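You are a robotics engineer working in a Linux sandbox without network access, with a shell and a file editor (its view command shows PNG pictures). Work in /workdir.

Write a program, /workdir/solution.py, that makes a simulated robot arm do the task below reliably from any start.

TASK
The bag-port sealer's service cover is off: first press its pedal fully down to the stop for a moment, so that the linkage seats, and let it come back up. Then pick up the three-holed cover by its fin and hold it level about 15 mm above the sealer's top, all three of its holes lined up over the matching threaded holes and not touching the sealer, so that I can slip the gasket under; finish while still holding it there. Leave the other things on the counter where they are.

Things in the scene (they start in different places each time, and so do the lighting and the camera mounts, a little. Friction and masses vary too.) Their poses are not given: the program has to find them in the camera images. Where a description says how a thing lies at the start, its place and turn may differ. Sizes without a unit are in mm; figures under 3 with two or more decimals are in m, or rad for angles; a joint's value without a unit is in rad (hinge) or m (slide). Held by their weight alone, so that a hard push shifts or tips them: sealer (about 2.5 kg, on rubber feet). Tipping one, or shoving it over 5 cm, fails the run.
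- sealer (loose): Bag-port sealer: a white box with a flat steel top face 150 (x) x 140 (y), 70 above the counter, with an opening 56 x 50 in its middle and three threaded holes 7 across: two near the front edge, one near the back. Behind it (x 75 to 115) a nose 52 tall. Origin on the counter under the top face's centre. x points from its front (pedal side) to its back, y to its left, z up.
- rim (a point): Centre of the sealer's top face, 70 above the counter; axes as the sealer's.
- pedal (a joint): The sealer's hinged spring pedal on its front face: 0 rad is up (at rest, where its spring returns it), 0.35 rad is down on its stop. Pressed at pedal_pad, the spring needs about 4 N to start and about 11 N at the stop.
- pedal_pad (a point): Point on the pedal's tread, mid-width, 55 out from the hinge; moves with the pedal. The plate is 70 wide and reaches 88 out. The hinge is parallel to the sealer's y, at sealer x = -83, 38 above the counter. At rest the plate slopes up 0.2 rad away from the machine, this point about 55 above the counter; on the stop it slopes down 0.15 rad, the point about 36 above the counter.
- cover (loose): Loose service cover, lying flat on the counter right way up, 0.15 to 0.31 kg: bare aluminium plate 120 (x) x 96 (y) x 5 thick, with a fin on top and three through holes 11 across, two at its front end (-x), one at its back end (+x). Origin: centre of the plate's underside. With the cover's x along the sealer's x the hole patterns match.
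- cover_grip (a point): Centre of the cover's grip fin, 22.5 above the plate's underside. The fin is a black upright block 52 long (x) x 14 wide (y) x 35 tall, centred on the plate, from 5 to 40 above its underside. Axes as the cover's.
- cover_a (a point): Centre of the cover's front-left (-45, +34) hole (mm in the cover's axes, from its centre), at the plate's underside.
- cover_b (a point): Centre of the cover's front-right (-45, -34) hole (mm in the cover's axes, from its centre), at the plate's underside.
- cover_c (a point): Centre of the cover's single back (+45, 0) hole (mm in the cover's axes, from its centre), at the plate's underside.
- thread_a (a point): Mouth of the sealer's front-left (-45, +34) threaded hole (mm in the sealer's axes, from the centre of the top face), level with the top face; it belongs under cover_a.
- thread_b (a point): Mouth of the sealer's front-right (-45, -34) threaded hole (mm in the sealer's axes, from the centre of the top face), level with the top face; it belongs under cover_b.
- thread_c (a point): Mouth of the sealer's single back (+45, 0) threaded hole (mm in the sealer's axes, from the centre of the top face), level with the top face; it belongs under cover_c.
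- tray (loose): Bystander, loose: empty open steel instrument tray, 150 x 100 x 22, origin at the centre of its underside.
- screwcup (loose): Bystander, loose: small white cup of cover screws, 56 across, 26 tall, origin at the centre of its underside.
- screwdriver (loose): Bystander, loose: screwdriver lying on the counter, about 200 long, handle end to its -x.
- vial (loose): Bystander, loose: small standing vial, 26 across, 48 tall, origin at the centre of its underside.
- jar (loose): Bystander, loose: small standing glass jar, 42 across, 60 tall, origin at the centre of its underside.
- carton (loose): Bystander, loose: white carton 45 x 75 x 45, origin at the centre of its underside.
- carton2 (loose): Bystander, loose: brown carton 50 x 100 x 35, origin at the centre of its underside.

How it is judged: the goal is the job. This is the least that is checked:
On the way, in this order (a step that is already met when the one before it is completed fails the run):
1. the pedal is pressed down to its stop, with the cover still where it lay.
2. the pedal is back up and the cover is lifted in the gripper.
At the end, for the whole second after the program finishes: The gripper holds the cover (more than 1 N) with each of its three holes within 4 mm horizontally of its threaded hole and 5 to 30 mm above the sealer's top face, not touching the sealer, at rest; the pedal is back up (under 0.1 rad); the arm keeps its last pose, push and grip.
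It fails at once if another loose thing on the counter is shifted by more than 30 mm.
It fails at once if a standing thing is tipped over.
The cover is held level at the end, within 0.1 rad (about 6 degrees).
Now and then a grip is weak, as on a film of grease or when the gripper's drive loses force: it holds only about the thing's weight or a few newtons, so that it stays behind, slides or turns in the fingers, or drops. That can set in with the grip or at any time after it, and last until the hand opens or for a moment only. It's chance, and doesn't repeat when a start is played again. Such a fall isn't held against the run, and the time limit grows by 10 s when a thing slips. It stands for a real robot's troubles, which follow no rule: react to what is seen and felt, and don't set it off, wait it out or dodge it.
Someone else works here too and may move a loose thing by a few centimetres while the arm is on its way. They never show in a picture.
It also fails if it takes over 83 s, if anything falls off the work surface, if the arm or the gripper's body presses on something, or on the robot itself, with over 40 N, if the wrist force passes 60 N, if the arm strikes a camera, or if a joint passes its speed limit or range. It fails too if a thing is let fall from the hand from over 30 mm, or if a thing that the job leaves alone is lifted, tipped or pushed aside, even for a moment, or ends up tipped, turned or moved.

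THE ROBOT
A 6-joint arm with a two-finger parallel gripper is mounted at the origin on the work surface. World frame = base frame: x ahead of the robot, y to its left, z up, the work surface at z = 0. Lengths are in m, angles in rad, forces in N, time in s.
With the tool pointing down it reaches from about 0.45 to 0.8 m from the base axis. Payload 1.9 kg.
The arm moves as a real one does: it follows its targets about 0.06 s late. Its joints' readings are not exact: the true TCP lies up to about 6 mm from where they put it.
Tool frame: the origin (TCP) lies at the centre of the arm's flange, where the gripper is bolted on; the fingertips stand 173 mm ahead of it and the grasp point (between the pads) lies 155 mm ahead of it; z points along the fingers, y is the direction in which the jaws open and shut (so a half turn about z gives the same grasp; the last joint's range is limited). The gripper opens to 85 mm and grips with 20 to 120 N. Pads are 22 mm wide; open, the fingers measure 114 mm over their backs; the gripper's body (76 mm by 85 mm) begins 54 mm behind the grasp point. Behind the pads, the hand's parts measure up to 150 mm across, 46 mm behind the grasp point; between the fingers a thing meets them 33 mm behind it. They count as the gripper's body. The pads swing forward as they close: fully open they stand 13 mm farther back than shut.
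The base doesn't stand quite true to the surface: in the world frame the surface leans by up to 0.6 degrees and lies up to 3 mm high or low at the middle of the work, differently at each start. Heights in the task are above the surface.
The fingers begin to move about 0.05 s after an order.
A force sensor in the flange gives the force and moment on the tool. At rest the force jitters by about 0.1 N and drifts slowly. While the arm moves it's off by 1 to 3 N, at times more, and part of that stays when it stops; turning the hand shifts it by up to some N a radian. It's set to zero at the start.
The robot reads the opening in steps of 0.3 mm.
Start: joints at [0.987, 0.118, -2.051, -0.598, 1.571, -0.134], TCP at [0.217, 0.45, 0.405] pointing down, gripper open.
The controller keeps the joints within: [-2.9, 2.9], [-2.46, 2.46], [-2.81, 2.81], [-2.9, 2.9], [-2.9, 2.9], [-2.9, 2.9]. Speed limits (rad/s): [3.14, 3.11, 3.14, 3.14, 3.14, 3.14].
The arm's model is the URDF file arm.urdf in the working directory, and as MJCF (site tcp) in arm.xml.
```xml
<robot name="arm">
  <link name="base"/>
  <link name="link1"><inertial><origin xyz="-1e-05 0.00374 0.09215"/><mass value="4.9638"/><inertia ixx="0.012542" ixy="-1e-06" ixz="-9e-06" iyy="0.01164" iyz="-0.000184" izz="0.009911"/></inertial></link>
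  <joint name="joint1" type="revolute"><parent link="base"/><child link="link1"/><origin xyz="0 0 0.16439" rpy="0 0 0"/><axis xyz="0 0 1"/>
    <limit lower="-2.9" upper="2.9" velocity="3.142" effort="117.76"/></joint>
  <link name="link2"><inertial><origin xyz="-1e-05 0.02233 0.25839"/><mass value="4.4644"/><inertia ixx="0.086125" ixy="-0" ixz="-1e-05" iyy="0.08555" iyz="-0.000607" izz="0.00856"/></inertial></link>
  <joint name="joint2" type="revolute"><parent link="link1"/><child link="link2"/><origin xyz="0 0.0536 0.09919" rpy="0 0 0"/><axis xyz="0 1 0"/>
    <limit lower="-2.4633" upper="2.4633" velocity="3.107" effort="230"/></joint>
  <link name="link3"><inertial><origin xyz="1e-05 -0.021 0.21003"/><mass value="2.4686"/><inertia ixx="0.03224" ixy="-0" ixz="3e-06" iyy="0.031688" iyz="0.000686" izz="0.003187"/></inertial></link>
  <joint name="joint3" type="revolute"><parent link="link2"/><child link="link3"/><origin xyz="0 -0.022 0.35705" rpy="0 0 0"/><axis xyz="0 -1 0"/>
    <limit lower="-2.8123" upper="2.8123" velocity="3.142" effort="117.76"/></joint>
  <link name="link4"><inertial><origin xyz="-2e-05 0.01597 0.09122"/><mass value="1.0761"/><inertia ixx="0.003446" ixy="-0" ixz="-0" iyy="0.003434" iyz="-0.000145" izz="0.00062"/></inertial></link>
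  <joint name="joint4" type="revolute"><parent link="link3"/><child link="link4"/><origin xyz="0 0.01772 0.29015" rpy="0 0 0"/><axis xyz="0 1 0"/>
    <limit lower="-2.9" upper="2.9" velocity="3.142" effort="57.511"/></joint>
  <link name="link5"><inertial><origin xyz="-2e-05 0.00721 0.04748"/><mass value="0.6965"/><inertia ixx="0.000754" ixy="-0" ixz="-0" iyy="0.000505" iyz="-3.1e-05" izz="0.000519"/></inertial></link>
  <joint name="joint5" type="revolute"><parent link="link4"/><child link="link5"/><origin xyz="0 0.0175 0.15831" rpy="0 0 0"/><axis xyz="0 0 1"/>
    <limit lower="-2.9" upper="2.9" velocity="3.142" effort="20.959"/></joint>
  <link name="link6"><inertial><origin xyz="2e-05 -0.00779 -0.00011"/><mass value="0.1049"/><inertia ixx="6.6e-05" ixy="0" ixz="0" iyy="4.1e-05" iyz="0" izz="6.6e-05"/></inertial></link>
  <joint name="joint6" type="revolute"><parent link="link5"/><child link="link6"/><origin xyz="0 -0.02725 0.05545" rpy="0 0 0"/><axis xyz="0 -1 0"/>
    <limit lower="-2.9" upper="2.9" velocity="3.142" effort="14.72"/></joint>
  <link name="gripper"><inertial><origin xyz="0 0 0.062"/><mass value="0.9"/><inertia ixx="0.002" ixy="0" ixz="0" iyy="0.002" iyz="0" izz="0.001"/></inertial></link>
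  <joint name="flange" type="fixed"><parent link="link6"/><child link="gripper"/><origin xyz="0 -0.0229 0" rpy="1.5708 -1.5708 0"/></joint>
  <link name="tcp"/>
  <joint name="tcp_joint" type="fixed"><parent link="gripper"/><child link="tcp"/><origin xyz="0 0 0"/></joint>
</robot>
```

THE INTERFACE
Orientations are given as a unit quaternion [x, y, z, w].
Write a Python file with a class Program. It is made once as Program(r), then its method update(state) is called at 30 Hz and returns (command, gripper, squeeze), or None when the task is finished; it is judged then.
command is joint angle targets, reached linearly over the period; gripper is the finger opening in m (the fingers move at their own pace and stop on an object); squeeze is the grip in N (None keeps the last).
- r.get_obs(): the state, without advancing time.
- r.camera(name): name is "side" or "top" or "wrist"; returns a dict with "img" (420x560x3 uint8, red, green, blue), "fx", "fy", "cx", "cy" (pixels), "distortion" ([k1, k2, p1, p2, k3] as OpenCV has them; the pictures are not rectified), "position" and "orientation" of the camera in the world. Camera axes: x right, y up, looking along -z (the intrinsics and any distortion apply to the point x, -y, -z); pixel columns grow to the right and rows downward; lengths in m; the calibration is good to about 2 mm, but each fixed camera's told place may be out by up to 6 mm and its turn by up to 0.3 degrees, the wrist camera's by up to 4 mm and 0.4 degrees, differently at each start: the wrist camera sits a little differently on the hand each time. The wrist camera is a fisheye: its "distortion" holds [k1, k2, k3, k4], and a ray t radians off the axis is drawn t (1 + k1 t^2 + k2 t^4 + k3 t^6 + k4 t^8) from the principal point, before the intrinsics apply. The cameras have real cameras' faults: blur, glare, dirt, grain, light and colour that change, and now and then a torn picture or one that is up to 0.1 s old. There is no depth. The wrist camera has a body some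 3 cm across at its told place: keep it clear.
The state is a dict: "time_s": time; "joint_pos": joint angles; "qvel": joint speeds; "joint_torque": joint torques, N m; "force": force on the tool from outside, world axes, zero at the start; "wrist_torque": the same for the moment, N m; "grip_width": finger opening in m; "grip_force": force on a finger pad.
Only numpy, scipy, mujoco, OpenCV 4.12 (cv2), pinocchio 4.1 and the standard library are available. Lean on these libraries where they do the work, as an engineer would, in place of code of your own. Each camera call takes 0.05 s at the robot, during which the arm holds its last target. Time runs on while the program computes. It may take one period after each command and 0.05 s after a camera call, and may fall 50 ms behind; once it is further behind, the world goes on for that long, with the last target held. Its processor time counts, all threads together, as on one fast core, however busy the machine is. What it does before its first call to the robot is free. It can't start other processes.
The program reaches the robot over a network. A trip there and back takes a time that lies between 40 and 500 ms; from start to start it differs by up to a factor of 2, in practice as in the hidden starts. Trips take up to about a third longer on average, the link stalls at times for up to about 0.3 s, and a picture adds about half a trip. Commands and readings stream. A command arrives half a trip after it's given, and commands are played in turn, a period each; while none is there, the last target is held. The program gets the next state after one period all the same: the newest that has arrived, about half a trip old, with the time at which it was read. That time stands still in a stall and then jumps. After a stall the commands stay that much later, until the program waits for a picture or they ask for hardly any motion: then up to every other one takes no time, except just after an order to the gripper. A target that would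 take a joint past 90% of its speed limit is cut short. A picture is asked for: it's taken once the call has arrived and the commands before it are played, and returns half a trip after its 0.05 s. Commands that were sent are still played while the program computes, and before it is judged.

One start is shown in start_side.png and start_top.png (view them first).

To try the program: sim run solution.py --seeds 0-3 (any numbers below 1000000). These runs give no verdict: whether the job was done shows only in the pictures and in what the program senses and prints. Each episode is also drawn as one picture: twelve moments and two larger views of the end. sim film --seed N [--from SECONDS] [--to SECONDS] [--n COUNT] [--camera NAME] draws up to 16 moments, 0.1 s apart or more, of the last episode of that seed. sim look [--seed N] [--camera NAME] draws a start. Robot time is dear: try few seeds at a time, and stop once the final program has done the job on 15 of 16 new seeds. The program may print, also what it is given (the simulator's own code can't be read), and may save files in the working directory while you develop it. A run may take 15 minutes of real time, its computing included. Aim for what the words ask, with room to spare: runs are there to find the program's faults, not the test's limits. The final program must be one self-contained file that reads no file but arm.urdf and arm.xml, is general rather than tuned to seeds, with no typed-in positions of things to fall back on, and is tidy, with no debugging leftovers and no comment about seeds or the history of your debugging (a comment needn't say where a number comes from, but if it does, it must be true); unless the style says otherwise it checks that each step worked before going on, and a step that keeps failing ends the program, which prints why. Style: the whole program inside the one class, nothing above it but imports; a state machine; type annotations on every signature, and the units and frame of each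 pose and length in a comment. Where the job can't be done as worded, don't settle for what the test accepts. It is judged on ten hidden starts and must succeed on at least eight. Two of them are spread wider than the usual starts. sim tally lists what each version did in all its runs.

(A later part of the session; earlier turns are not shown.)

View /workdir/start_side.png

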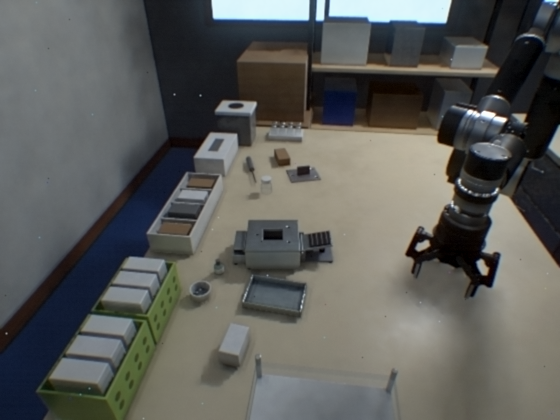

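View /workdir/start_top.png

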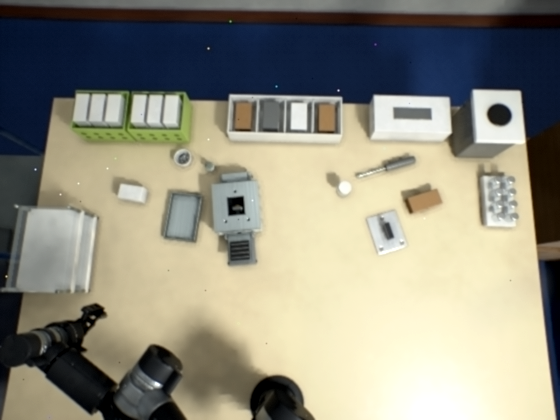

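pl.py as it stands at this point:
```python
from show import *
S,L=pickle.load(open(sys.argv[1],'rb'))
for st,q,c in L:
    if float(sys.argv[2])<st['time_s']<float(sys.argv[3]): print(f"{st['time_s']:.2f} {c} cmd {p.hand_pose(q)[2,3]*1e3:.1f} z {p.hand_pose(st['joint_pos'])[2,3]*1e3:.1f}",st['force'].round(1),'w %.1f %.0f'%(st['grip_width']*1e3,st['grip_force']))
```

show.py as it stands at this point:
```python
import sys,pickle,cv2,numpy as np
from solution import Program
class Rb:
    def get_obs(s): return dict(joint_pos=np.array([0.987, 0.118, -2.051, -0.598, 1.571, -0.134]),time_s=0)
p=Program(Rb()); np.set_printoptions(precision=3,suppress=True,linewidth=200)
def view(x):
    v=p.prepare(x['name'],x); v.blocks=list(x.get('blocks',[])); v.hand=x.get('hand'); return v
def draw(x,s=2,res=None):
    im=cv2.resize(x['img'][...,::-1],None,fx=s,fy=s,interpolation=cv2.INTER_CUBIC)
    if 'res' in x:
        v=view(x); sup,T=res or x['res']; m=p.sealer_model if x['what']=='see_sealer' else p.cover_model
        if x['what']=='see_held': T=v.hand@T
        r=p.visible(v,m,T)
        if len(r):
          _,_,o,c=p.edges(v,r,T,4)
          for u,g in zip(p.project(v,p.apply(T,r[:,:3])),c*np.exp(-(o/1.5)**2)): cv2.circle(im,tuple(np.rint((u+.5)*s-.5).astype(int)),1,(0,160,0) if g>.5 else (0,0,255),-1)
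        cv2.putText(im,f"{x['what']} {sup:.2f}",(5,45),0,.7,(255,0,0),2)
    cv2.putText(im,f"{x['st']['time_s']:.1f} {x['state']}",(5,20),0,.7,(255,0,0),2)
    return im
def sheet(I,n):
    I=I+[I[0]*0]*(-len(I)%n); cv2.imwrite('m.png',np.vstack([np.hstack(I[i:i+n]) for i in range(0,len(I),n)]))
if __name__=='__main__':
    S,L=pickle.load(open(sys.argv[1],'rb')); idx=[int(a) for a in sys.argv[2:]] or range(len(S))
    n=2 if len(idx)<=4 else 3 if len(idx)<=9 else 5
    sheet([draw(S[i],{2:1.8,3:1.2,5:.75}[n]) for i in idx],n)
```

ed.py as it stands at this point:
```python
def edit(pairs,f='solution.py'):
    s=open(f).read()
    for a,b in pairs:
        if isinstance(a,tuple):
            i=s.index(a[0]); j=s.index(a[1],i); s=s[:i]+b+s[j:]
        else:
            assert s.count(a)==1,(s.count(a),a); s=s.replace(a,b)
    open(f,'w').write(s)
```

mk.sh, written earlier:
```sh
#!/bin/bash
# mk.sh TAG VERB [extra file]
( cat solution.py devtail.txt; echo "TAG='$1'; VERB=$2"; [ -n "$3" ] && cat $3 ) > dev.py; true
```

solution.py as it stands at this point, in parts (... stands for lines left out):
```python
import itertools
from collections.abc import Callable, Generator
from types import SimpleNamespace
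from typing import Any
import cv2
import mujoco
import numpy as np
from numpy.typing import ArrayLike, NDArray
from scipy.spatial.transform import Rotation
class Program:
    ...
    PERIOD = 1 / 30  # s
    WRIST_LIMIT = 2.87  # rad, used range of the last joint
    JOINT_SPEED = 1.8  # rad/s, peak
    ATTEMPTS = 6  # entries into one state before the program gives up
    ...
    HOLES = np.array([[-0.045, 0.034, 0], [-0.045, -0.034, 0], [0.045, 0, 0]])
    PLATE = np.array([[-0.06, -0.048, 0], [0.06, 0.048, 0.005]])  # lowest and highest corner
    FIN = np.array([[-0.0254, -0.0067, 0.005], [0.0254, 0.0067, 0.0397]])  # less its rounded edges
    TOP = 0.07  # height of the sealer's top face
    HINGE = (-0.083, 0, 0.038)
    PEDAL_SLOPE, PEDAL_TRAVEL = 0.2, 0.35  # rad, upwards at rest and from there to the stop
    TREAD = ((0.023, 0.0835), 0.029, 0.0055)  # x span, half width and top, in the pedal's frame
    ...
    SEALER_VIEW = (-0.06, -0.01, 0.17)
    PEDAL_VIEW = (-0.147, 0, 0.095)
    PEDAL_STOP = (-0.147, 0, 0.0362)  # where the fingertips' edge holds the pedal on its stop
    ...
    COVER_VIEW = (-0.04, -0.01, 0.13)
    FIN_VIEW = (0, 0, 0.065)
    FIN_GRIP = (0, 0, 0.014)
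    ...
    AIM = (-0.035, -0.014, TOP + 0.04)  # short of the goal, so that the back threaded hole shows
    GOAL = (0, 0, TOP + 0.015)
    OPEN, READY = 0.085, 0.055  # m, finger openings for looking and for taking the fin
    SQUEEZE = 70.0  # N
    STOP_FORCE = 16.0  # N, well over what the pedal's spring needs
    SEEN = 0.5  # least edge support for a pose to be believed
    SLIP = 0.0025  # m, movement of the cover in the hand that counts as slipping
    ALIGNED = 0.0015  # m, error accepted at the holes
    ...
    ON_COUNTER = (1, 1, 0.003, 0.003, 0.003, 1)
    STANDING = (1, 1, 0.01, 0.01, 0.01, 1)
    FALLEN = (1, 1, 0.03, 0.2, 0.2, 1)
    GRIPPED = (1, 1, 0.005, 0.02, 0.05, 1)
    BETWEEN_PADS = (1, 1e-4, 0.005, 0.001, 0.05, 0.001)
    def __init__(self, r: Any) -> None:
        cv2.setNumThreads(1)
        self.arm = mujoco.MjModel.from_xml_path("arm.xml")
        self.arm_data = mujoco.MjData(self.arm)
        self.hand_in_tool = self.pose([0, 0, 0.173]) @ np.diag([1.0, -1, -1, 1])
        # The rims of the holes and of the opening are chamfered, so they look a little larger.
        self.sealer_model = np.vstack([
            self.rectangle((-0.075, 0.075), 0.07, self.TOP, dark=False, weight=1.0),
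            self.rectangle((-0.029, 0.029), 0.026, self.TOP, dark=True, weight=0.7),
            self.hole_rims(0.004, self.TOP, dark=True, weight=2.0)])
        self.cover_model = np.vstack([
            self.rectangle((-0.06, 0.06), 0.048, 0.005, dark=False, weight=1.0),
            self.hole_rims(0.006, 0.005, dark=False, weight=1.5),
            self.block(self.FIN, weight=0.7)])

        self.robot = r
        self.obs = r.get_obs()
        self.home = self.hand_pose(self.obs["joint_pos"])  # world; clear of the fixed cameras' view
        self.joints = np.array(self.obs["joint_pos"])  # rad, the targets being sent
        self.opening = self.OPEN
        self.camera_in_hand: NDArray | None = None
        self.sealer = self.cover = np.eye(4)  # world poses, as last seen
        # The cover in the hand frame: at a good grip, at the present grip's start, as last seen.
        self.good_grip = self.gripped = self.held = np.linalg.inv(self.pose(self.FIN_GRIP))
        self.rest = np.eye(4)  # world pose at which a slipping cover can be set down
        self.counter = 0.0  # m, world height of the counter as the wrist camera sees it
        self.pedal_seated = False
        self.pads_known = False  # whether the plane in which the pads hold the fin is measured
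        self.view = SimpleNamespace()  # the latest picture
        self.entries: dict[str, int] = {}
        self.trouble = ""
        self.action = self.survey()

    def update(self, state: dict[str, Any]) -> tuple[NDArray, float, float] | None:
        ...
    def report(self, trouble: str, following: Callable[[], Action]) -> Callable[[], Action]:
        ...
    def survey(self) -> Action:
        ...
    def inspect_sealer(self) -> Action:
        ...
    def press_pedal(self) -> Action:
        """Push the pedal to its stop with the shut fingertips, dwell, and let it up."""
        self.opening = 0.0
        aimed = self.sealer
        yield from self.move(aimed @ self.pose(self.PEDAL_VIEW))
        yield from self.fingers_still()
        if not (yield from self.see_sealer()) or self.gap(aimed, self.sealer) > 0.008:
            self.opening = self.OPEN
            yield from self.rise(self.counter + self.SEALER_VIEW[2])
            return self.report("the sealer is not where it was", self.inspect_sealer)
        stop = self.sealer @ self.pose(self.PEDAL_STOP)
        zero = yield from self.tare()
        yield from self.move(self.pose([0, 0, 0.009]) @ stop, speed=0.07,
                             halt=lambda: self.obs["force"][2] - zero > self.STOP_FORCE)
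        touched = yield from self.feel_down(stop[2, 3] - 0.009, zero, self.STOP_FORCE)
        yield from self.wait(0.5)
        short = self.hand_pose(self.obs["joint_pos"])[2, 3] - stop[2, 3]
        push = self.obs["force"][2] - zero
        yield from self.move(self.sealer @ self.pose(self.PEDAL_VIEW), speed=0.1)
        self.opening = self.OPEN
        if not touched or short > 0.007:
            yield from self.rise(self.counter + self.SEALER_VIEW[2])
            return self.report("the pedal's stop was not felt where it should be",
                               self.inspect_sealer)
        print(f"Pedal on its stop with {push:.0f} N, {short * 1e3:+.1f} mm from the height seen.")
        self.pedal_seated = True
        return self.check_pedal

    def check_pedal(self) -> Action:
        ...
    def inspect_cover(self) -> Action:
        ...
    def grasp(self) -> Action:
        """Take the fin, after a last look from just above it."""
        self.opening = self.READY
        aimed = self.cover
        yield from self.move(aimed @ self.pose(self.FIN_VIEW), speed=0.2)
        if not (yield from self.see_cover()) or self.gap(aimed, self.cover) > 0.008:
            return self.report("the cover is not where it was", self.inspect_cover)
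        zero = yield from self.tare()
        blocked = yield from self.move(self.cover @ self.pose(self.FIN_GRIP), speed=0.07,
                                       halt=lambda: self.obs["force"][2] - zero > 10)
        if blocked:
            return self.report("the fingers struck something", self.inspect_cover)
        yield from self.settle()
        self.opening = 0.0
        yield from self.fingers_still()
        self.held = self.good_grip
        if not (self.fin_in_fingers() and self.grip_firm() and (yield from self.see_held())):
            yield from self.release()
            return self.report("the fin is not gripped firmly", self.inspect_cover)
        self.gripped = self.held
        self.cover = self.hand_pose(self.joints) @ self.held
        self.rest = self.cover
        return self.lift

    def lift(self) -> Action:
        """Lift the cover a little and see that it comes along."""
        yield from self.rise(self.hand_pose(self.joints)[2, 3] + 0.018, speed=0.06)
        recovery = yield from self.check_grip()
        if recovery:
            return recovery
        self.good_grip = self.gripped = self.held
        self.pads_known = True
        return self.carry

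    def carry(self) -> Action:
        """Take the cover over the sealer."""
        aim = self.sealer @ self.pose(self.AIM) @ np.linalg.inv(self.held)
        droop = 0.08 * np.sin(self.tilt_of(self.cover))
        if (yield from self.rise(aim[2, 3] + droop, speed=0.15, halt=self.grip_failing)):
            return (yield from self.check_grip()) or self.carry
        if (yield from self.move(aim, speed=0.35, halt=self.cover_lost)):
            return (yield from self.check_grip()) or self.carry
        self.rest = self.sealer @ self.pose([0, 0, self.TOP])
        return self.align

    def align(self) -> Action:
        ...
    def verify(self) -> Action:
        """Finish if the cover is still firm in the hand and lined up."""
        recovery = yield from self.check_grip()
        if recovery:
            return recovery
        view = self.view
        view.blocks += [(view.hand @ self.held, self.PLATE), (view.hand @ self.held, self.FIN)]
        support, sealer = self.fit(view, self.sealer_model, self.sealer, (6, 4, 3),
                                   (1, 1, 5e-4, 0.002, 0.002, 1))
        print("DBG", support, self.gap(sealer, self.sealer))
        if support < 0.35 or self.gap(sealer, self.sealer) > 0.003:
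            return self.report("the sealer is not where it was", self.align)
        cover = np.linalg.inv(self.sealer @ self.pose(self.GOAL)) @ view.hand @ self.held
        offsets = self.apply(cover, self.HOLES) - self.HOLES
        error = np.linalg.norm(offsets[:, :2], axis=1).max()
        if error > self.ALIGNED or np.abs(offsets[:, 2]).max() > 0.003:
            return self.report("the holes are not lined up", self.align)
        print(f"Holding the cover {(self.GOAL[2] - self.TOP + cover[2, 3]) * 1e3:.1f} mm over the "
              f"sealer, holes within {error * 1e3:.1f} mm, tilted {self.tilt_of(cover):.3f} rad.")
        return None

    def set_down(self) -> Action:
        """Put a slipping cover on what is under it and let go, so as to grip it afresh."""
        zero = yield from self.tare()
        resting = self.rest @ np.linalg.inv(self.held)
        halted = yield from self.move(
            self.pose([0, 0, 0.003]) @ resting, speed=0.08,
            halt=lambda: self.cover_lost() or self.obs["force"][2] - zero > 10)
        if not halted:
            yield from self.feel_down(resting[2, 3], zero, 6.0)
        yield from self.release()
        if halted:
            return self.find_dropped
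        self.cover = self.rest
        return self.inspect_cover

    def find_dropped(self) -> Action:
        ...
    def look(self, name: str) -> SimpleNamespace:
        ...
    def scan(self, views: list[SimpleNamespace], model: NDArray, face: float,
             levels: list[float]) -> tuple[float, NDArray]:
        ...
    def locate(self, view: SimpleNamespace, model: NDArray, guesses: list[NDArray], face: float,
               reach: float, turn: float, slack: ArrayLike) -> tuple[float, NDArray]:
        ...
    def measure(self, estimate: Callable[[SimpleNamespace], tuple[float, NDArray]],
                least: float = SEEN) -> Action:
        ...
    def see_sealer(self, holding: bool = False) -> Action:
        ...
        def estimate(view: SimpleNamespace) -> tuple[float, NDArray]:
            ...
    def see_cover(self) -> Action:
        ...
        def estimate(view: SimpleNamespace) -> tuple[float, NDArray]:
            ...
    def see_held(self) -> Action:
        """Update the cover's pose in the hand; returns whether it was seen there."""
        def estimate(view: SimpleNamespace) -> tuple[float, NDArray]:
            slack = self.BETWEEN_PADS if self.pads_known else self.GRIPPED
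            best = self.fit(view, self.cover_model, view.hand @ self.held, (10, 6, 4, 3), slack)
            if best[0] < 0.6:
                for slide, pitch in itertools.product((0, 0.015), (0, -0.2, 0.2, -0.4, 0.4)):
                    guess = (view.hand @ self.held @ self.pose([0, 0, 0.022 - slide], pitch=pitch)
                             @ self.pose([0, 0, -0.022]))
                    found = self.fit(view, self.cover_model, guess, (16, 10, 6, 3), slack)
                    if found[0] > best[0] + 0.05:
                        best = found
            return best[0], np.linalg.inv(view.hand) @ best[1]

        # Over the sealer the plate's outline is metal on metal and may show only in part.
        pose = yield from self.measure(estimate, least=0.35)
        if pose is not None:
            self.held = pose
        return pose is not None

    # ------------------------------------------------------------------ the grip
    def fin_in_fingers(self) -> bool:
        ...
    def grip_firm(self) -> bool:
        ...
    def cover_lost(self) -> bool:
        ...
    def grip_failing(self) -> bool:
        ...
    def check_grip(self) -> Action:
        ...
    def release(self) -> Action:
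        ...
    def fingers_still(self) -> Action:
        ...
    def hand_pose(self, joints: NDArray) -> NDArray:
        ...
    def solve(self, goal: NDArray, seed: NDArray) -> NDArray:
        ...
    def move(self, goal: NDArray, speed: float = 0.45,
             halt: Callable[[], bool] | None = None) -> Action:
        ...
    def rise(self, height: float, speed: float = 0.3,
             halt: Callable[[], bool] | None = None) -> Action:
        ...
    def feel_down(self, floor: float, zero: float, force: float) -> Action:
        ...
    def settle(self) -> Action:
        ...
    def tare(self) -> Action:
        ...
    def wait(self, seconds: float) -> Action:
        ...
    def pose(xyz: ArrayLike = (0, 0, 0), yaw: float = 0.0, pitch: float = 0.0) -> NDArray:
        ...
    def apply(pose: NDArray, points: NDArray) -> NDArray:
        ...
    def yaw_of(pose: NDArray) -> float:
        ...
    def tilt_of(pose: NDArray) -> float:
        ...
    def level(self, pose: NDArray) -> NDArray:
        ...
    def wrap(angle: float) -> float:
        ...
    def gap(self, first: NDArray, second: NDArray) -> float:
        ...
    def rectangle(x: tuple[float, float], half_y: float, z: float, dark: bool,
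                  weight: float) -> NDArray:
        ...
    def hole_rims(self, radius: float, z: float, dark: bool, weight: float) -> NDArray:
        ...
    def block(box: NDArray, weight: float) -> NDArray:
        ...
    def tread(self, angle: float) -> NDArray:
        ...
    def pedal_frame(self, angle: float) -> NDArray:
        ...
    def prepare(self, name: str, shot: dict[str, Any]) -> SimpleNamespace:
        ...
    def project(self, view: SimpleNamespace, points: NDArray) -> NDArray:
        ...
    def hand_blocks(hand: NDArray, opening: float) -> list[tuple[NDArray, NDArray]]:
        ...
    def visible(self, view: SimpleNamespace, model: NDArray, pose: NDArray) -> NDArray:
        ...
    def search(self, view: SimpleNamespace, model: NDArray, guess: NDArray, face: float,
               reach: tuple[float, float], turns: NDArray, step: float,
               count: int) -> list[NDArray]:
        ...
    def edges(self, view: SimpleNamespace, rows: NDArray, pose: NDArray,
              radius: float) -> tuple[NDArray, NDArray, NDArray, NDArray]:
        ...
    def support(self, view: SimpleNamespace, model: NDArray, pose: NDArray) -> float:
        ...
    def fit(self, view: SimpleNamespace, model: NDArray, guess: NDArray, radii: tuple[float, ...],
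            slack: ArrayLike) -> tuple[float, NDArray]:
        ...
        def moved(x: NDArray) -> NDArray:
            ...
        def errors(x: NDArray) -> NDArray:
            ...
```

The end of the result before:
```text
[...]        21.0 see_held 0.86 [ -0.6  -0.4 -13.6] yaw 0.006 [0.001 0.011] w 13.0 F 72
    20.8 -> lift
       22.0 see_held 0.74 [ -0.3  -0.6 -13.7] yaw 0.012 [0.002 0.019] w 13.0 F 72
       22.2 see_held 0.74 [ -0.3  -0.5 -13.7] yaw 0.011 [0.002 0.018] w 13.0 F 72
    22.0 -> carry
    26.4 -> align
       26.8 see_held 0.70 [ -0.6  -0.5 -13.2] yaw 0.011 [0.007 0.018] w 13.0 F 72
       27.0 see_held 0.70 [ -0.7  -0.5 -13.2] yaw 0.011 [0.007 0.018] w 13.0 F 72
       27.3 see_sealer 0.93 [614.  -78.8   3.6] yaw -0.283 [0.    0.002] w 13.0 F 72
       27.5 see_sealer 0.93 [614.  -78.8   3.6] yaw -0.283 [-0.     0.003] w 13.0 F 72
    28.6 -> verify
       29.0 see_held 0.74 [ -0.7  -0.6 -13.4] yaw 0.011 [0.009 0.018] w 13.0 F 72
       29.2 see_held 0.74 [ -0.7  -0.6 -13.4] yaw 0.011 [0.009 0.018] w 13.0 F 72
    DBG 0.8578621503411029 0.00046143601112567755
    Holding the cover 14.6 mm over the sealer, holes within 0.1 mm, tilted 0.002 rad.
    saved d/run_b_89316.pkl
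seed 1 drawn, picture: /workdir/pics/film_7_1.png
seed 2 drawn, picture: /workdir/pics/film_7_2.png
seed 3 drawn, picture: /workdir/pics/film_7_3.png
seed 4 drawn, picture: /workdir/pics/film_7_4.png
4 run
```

```bash
cd /workdir; python pl.py d/run_b_89316.pkl 19.2 21.8 | awk 'NR%2'; python pl.py d/run_b_80679.pkl 21.0 23.4 | awk 'NR%3==0'; python - <<'E'
from show import *
A,_=pickle.load(open('d/run_b_89316.pkl','rb')); B,_=pickle.load(open('d/run_b_28837.pkl','rb'));C,_=pickle.load(open('d/run_b_80679.pkl','rb'))
sheet([draw(x,1.2) for x in (A[11],A[13],A[15],B[15],B[17],B[-1],C[15],C[-3],C[-1])],3)
E
```

View /workdir/m.png

```text
19.23 grasp cmd 31.0 z 46.5 [ 5.8 -1.   0.3] w 55.1 0
19.29 grasp cmd 27.3 z 41.7 [ 7.  -1.5 -0. ] w 55.1 0
19.34 grasp cmd 24.2 z 38.1 [ 6.5 -0.9  0.8] w 55.1 0
19.43 grasp cmd 21.8 z 32.5 [ 5.5 -1.3 -0.3] w 55.1 0
19.49 grasp cmd 20.0 z 28.4 [ 6.4 -1.3  0.1] w 55.1 0
19.54 grasp cmd 19.0 z 25.7 [ 6.  -0.5 -0. ] w 55.1 0
19.62 grasp cmd 18.5 z 22.0 [ 6.8 -0.8  0.6] w 55.1 0
19.68 grasp cmd 18.4 z 20.4 [ 6.6 -1.2  0.6] w 55.1 0
19.75 grasp cmd 18.4 z 18.7 [ 6.  -0.9 -0.1] w 55.1 0
19.82 grasp cmd 18.4 z 17.9 [ 5.9 -0.9  0.4] w 55.1 0
19.89 grasp cmd 18.4 z 17.8 [ 6.  -0.8  0.5] w 55.1 0
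19.96 grasp cmd 18.4 z 17.8 [ 6.  -0.8  0.4] w 55.1 0
20.03 grasp cmd 18.4 z 17.8 [ 6.2 -0.9  0.3] w 53.6 0
20.08 grasp cmd 18.4 z 17.8 [ 6.2 -0.9  0.2] w 46.7 0
20.17 grasp cmd 18.4 z 17.8 [ 6.2 -0.8  0.2] w 34.3 0
20.21 grasp cmd 18.4 z 17.8 [ 6.  -0.8  0.2] w 27.9 0
20.27 grasp cmd 18.4 z 17.8 [ 6.4 -0.8  0.2] w 19.3 0
20.34 grasp cmd 18.4 z 18.1 [ 5.9 -0.2  0.4] w 13.0 72
20.40 grasp cmd 18.4 z 18.2 [ 6.1 -0.7 -1. ] w 13.0 72
20.75 lift cmd 18.4 z 18.3 [ 6.2 -0.7 -2.4] w 13.0 72
21.03 lift cmd 19.1 z 18.4 [ 5.9 -0.7 -2.2] w 13.0 72
21.12 lift cmd 21.2 z 18.4 [ 5.9 -1.  -2.4] w 13.0 72
21.18 lift cmd 24.5 z 18.4 [ 6.  -0.8 -2.3] w 13.0 72
21.25 lift cmd 28.5 z 18.4 [ 5.9 -0.9 -2.1] w 13.0 72
21.32 lift cmd 32.2 z 18.4 [ 6.2 -0.8 -2.7] w 13.0 72
21.38 lift cmd 34.9 z 20.2 [ 6.2 -0.9 -3.1] w 13.0 72
21.45 lift cmd 36.1 z 25.6 [ 6.5 -0.7 -2.9] w 13.0 72
21.52 lift cmd 36.4 z 31.1 [ 5.6 -0.6 -1.9] w 13.0 72
21.58 lift cmd 36.4 z 34.9 [ 5.1 -0.7 -1.9] w 13.0 72
21.64 lift cmd 36.4 z 36.8 [ 6.2 -0.9 -2.7] w 13.0 72
21.72 lift cmd 36.4 z 37.8 [ 6.2 -0.7 -2.4] w 13.0 72
21.07 grasp cmd 13.4 z 13.3 [-0.5  3.3  0.3] w 55.1 0
21.18 grasp cmd 13.4 z 12.5 [-0.9  3.   0.4] w 55.1 0
21.28 grasp cmd 13.4 z 12.6 [-1.   3.   0.2] w 55.1 0
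21.37 grasp cmd 13.4 z 12.9 [-1.   2.9  0. ] w 53.6 0
21.48 grasp cmd 13.4 z 13.1 [-0.9  2.9  0.1] w 38.1 0
21.57 grasp cmd 13.4 z 13.2 [-0.8  2.7 -0. ] w 24.1 0
21.68 grasp cmd 13.4 z 13.5 [-1.   2.2 -0.9] w 12.7 71
21.77 grasp cmd 13.4 z 13.5 [-0.9  3.  -1.2] w 12.7 71
22.40 lift cmd 13.6 z 13.5 [-0.8  2.8 -0.6] w 14.0 6
22.49 lift cmd 16.2 z 13.5 [-0.7  2.8 -0.3] w 14.0 6
22.58 lift cmd 21.5 z 13.5 [-0.6  2.9 -0.4] w 14.0 6
22.70 lift cmd 27.2 z 13.6 [-0.6  2.5 -0.5] w 14.0 6
22.79 lift cmd 30.7 z 16.7 [-1.4  2.7 -0.7] w 14.0 6
22.88 lift cmd 31.4 z 23.9 [-1.2  2.8 -0.5] w 14.0 5
22.98 lift cmd 31.4 z 30.7 [-1.1  3.  -0.6] w 13.7 6
23.08 lift cmd 31.4 z 33.1 [-0.7  2.2 -0.6] w 13.7 6
```

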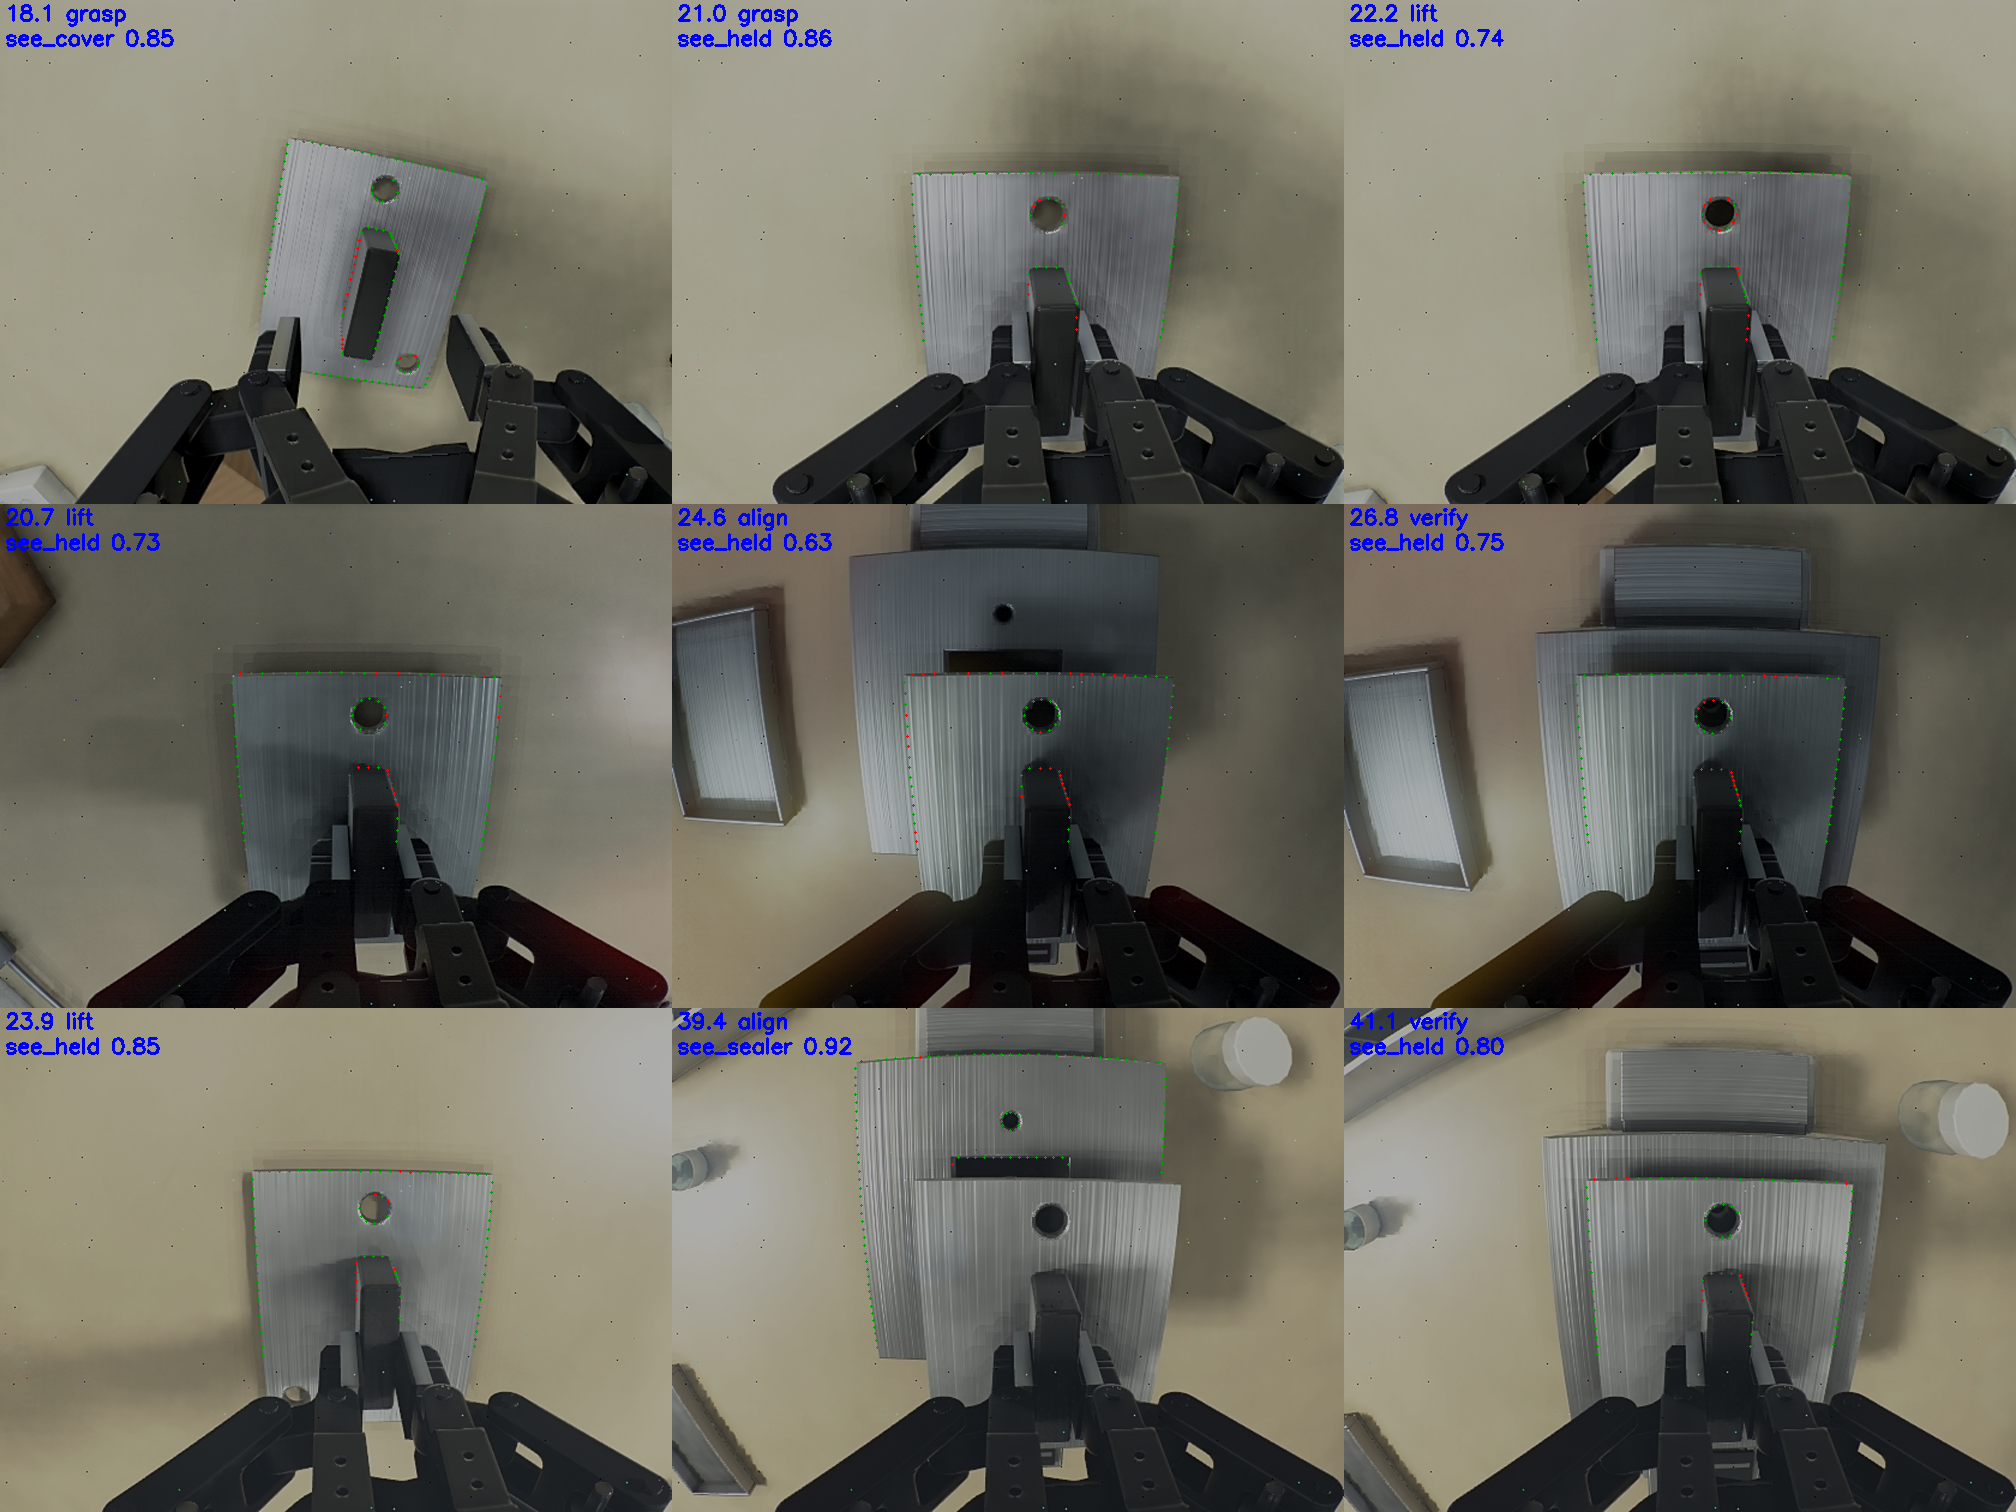

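```bash
cd /workdir; python - <<'E'
from ed import edit
edit([
('''        self.pads_known = False  # whether the plane in which the pads hold the fin is measured
''',''),
('''        self.pads_known = True
''',''),
('''            slack = self.BETWEEN_PADS if self.pads_known else self.GRIPPED
''','''            over_counter = view.hand[2, 3] < self.counter + self.TOP
            slack = self.GRIPPED if over_counter else self.BETWEEN_PADS
'''),
('''        # Over the sealer the plate's outline is metal on metal and may show only in part.
        pose =''','''        pose ='''),
('''returns whether it was seen there."""''','''returns whether it was seen there.

        Over the sealer the plate's outline is metal on metal and may show only in part, so there
        the fit is left only the freedom that the pads leave the fin.
        """'''),
('if not (self.fin_in_fingers() and self.grip_firm() and (yield from self.see_held())):','if self.grip_failing() or not (yield from self.see_held()) or self.grip_failing():'),
('self.pose([0, 0, 0.009]) @ stop','self.pose([0, 0, 0.007]) @ stop'),
('stop[2, 3] - 0.009','stop[2, 3] - 0.01'),
('short > 0.007','short > 0.0055'),
('''        if (yield from self.move(aim, speed=0.35, halt=self.cover_lost)):
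''','''        if (yield from self.move(aim, speed=0.35, halt=worth_stopping)):
'''),
('''        aim = self.sealer @ self.pose(self.AIM) @ np.linalg.inv(self.held)
''','''        def worth_stopping() -> bool:
            # Close to the sealer a weak grip is better taken on over its top than held at its edge.
            far = np.linalg.norm((self.hand_pose(self.joints) - aim)[:2, 3]) > 0.2
            return self.grip_failing() if far else self.cover_lost()

        aim = self.sealer @ self.pose(self.AIM) @ np.linalg.inv(self.held)
'''),
(('        zero = yield from self.tare()\n        resting','        if not halted:'),'''        resting = self.rest @ np.linalg.inv(self.held)
        above = resting.copy()
        above[2, 3] = max(resting[2, 3], self.hand_pose(self.joints)[2, 3])
        halted = yield from self.move(above, speed=0.25, halt=self.cover_lost)
        zero = yield from self.tare()
        halted = halted or (yield from self.move(
            self.pose([0, 0, 0.003]) @ resting, speed=0.08,
            halt=lambda: self.cover_lost() or self.obs["force"][2] - zero > 10))
'''),
('''        self.cover = self.hand_pose(self.joints) @ self.held
        self.rest = self.cover
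''','''        self.rest = self.hand_pose(self.joints) @ self.held
'''),
('self.tilt_of(self.cover))\n        if (yield','self.tilt_of(self.rest))\n        if (yield'),
('        print("DBG", support, self.gap(sealer, self.sealer))\n',''),
])
E
cat > fA.txt <<'E'
P1=Program
class Program(P1):
    def verify(s):
        if s.entries['verify']==1:
            yield from s.settle(); return s.report('INJECTED',s.set_down)
        return (yield from super().verify())
E
./mk.sh A 1 fA.txt; sim run dev.py --seeds 5-6
```

```text
seed 5: ran (43.3 s, 2.14 s of it while the program computed)
  peaks (forces smoothed over 0.04 s; joint_speed as a share of its limit): {'wrist_N': 33.06, 'joint_speed': 0.34}
  printed:
    0.0 -> inspect_sealer
       4.7 see_sealer 0.91 [641.6 -29.8   1.1] yaw -0.147 [-0.006  0.001] w 85.1 F 0
       5.0 see_sealer 0.91 [641.5 -29.8   1.1] yaw -0.147 [-0.006  0.001] w 85.1 F 0
    4.8 -> press_pedal
       6.3 see_sealer 0.87 [641.4 -29.1   1.1] yaw -0.143 [-0.001  0.001] w 0.0 F 0
       6.6 see_sealer 0.87 [641.4 -29.2   1.2] yaw -0.143 [-0.001  0.001] w 0.0 F 0
    Pedal on its stop with 28 N, +0.5 mm from the height seen.
    11.1 -> check_pedal
       12.4 see_sealer 0.92 [641.8 -29.9   0.9] yaw -0.148 [-0.006  0.   ] w 85.1 F 0
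       12.7 see_sealer 0.93 [641.8 -29.8   0.9] yaw -0.147 [-0.005  0.   ] w 85.1 F 0
    12.4 -> inspect_cover
       15.1 see_cover 0.87 [405.5 367.5   2.8] yaw -0.344 [-0.007 -0.004] w 85.1 F 0
       15.4 see_cover 0.86 [405.4 367.5   2.8] yaw -0.343 [-0.006 -0.004] w 85.1 F 0
    15.2 -> grasp
       16.9 see_cover 0.83 [405.3 367.2   3.6] yaw -0.343 [-0.01  -0.004] w 55.1 F 0
       17.2 see_cover 0.81 [405.4 367.1   3.9] yaw -0.341 [-0.008 -0.004] w 55.1 F 0
       19.8 see_held 0.84 [ -0.4  -1.4 -14.2] yaw -0.002 [-0.     0.005] w 13.0 F 71
       20.1 see_held 0.84 [ -0.3  -1.4 -14.2] yaw -0.002 [-0.001  0.005] w 13.0 F 71
    19.9 -> lift
       21.1 see_held 0.77 [ -0.1  -1.6 -14.2] yaw 0.000 [-0.005  0.002] w 13.0 F 70
       21.4 see_held 0.75 [ -0.1  -1.6 -14.2] yaw 0.001 [-0.005  0.003] w 13.0 F 70
    21.1 -> carry
    24.9 -> align
       25.3 see_held 0.68 [ -0.   -1.6 -14.4] yaw 0.001 [-0.012  0.003] w 13.0 F 71
       25.6 see_held 0.67 [ -0.   -1.6 -14.4] yaw 0.001 [-0.011  0.003] w 13.0 F 71
       25.8 see_sealer 0.91 [641.5 -29.8   1.3] yaw -0.149 [-0.003  0.001] w 13.0 F 71
       26.1 see_sealer 0.91 [641.5 -29.8   1.2] yaw -0.149 [-0.003  0.001] w 13.0 F 71
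    27.2 -> verify
    27.3 s: INJECTED; next: set_down
    27.3 -> set_down
    30.1 -> inspect_cover
       31.3 see_cover 0.92 [641.7 -30.1  70.7] yaw -0.153 [-0.008  0.   ] w 85.1 F 0
       31.7 see_cover 0.92 [641.7 -30.   70.8] yaw -0.153 [-0.008  0.   ] w 85.1 F 0
    31.5 -> grasp
       33.2 see_cover 0.81 [641.7 -30.2  70.9] yaw -0.152 [-0.008  0.   ] w 55.1 F 0
       33.6 see_cover 0.82 [641.7 -30.1  71.1] yaw -0.152 [-0.009  0.   ] w 55.1 F 0
       36.3 see_held 0.73 [ -0.2  -1.6 -14.1] yaw 0.001 [-0.005  0.003] w 13.0 F 70
       36.5 see_held 0.73 [ -0.2  -1.6 -14.1] yaw 0.001 [-0.005  0.003] w 13.0 F 70
    36.3 -> lift
       37.8 see_held 0.69 [ -0.1  -1.6 -13.7] yaw 0.001 [-0.004  0.003] w 13.0 F 70
       38.1 see_held 0.71 [ -0.1  -1.6 -13.7] yaw 0.001 [-0.004  0.003] w 13.0 F 70
    37.8 -> carry
    38.8 -> align
       39.4 see_held 0.66 [ -0.   -1.6 -13.9] yaw 0.001 [-0.008  0.003] w 13.0 F 70
       39.7 see_held 0.68 [ -0.1  -1.6 -13.8] yaw 0.001 [-0.004  0.003] w 13.0 F 70
       39.9 see_sealer 0.91 [641.5 -29.8   1.3] yaw -0.149 [-0.003  0.   ] w 13.0 F 70
       40.2 see_sealer 0.90 [641.5 -29.8   1.4] yaw -0.148 [-0.003 -0.   ] w 13.0 F 70
    41.2 -> verify
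       41.6 see_held 0.67 [  0.4  -1.5 -13.7] yaw 0.001 [-0.008  0.003] w 13.0 F 70
       41.9 see_held 0.68 [  0.3  -1.6 -13.7] yaw 0.001 [-0.007  0.003] w 13.0 F 70
    Holding the cover 15.0 mm over the sealer, holes within 0.5 mm, tilted 0.003 rad.
    saved d/run_A_81044.pkl
seed 6: ran (50.95 s, 1.91 s of it while the program computed)
  peaks (forces smoothed over 0.04 s; joint_speed as a share of its limit): {'wrist_N': 36.81, 'joint_speed': 0.4}
  printed:
    0.0 -> inspect_sealer
       4.6 see_sealer 0.89 [607.1 -40.7   8.9] yaw -0.080 [-0.005 -0.002] w 85.1 F 0
       5.0 see_sealer 0.89 [606.9 -40.6   8.9] yaw -0.080 [-0.002 -0.004] w 85.1 F 0
    4.7 -> press_pedal
       6.5 see_sealer 0.92 [607.2 -40.1   9.2] yaw -0.080 [-0.     0.001] w 0.0 F 0
       6.9 see_sealer 0.94 [607.2 -39.9   9.2] yaw -0.080 [-0.    -0.002] w 0.0 F 0
    Pedal on its stop with 30 N, -4.3 mm from the height seen.
    12.9 -> check_pedal
       14.5 see_sealer 0.90 [606.6 -40.6   8.4] yaw -0.080 [ 0.001 -0.004] w 85.1 F 0
       15.2 see_sealer 0.89 [606.8 -40.7   8.8] yaw -0.080 [-0.002 -0.002] w 85.1 F 0
    14.6 -> inspect_cover
       17.7 see_cover 0.93 [476.6 380.4   9.7] yaw -0.447 [-0.003 -0.002] w 85.1 F 0
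       18.3 see_cover 0.92 [476.6 380.4   9.6] yaw -0.447 [-0.002 -0.002] w 85.1 F 0
    17.9 -> grasp
       20.1 see_cover 0.88 [476.5 379.5  10.1] yaw -0.445 [-0.003 -0.002] w 55.1 F 0
       20.6 see_cover 0.88 [476.5 379.5  10.2] yaw -0.445 [-0.003 -0.003] w 55.1 F 0
       23.6 see_held 0.87 [ -0.   -1.9 -13.4] yaw 0.003 [0.007 0.003] w 12.7 F 72
       24.0 see_held 0.88 [ -0.1  -1.9 -13.5] yaw 0.003 [0.006 0.004] w 12.7 F 72
    23.6 -> lift
       25.2 see_held 0.85 [  0.   -1.8 -13.2] yaw 0.001 [0.013 0.005] w 12.7 F 71
       25.6 see_held 0.82 [  0.1  -1.7 -13.2] yaw -0.000 [0.014 0.005] w 12.7 F 71
    25.3 -> carry
    29.1 -> align
       29.8 see_held 0.71 [  0.6  -1.7 -14.2] yaw -0.000 [-0.006  0.005] w 12.7 F 71
       30.2 see_held 0.72 [  0.5  -1.7 -14. ] yaw -0.000 [-0.001  0.005] w 12.7 F 71
       30.6 see_sealer 0.91 [606.7 -41.    8.8] yaw -0.079 [-0.001 -0.001] w 12.7 F 71
       31.0 see_sealer 0.90 [606.7 -41.    8.8] yaw -0.080 [-0.001 -0.   ] w 12.7 F 71
    32.1 -> verify
    32.4 s: INJECTED; next: set_down
    32.4 -> set_down
    35.0 -> inspect_cover
       36.4 see_cover 0.94 [606.1 -40.7  79. ] yaw -0.078 [-0.001 -0.001] w 85.1 F 0
       36.9 see_cover 0.93 [606.  -40.6  79. ] yaw -0.076 [-0.001 -0.   ] w 85.1 F 0
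    36.4 -> grasp
       38.6 see_cover 0.75 [606.2 -41.1  79.1] yaw -0.077 [-0.001 -0.   ] w 55.1 F 0
       39.2 see_cover 0.77 [606.3 -41.1  79. ] yaw -0.077 [-0.001 -0.   ] w 55.1 F 0
       42.1 see_held 0.89 [ -0.1  -1.8 -13.8] yaw -0.000 [0.003 0.005] w 12.7 F 71
       42.6 see_held 0.89 [ -0.   -1.8 -13.8] yaw -0.000 [0.004 0.005] w 12.7 F 71
    42.2 -> lift
       43.9 see_held 0.79 [  0.7  -1.8 -13.6] yaw -0.000 [0.008 0.005] w 12.7 F 70
       44.3 see_held 0.80 [  0.7  -1.8 -13.7] yaw -0.000 [0.006 0.005] w 12.7 F 70
    43.9 -> carry
    45.1 -> align
       45.9 see_held 0.71 [  0.5  -1.8 -14.3] yaw -0.000 [-0.005  0.005] w 12.7 F 70
       46.3 see_held 0.70 [  0.5  -1.8 -14.3] yaw -0.000 [-0.005  0.005] w 12.7 F 70
       46.7 see_sealer 0.91 [606.9 -40.9   8.7] yaw -0.081 [-0.001 -0.002] w 12.7 F 70
       47.1 see_sealer 0.90 [606.8 -41.    8.7] yaw -0.081 [-0.001 -0.002] w 12.7 F 70
    48.2 -> verify
       49.0 see_held 0.80 [  0.7  -1.8 -14. ] yaw -0.000 [0.001 0.005] w 12.7 F 70
       49.4 see_held 0.80 [  0.7  -1.8 -14. ] yaw -0.000 [0.001 0.005] w 12.7 F 70
    Holding the cover 14.8 mm over the sealer, holes within 0.2 mm, tilted 0.007 rad.
    saved d/run_A_1067.pkl
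seed 5 drawn, picture: /workdir/pics/film_9_5.png
seed 6 drawn, picture: /workdir/pics/film_9_6.png
2 run
```

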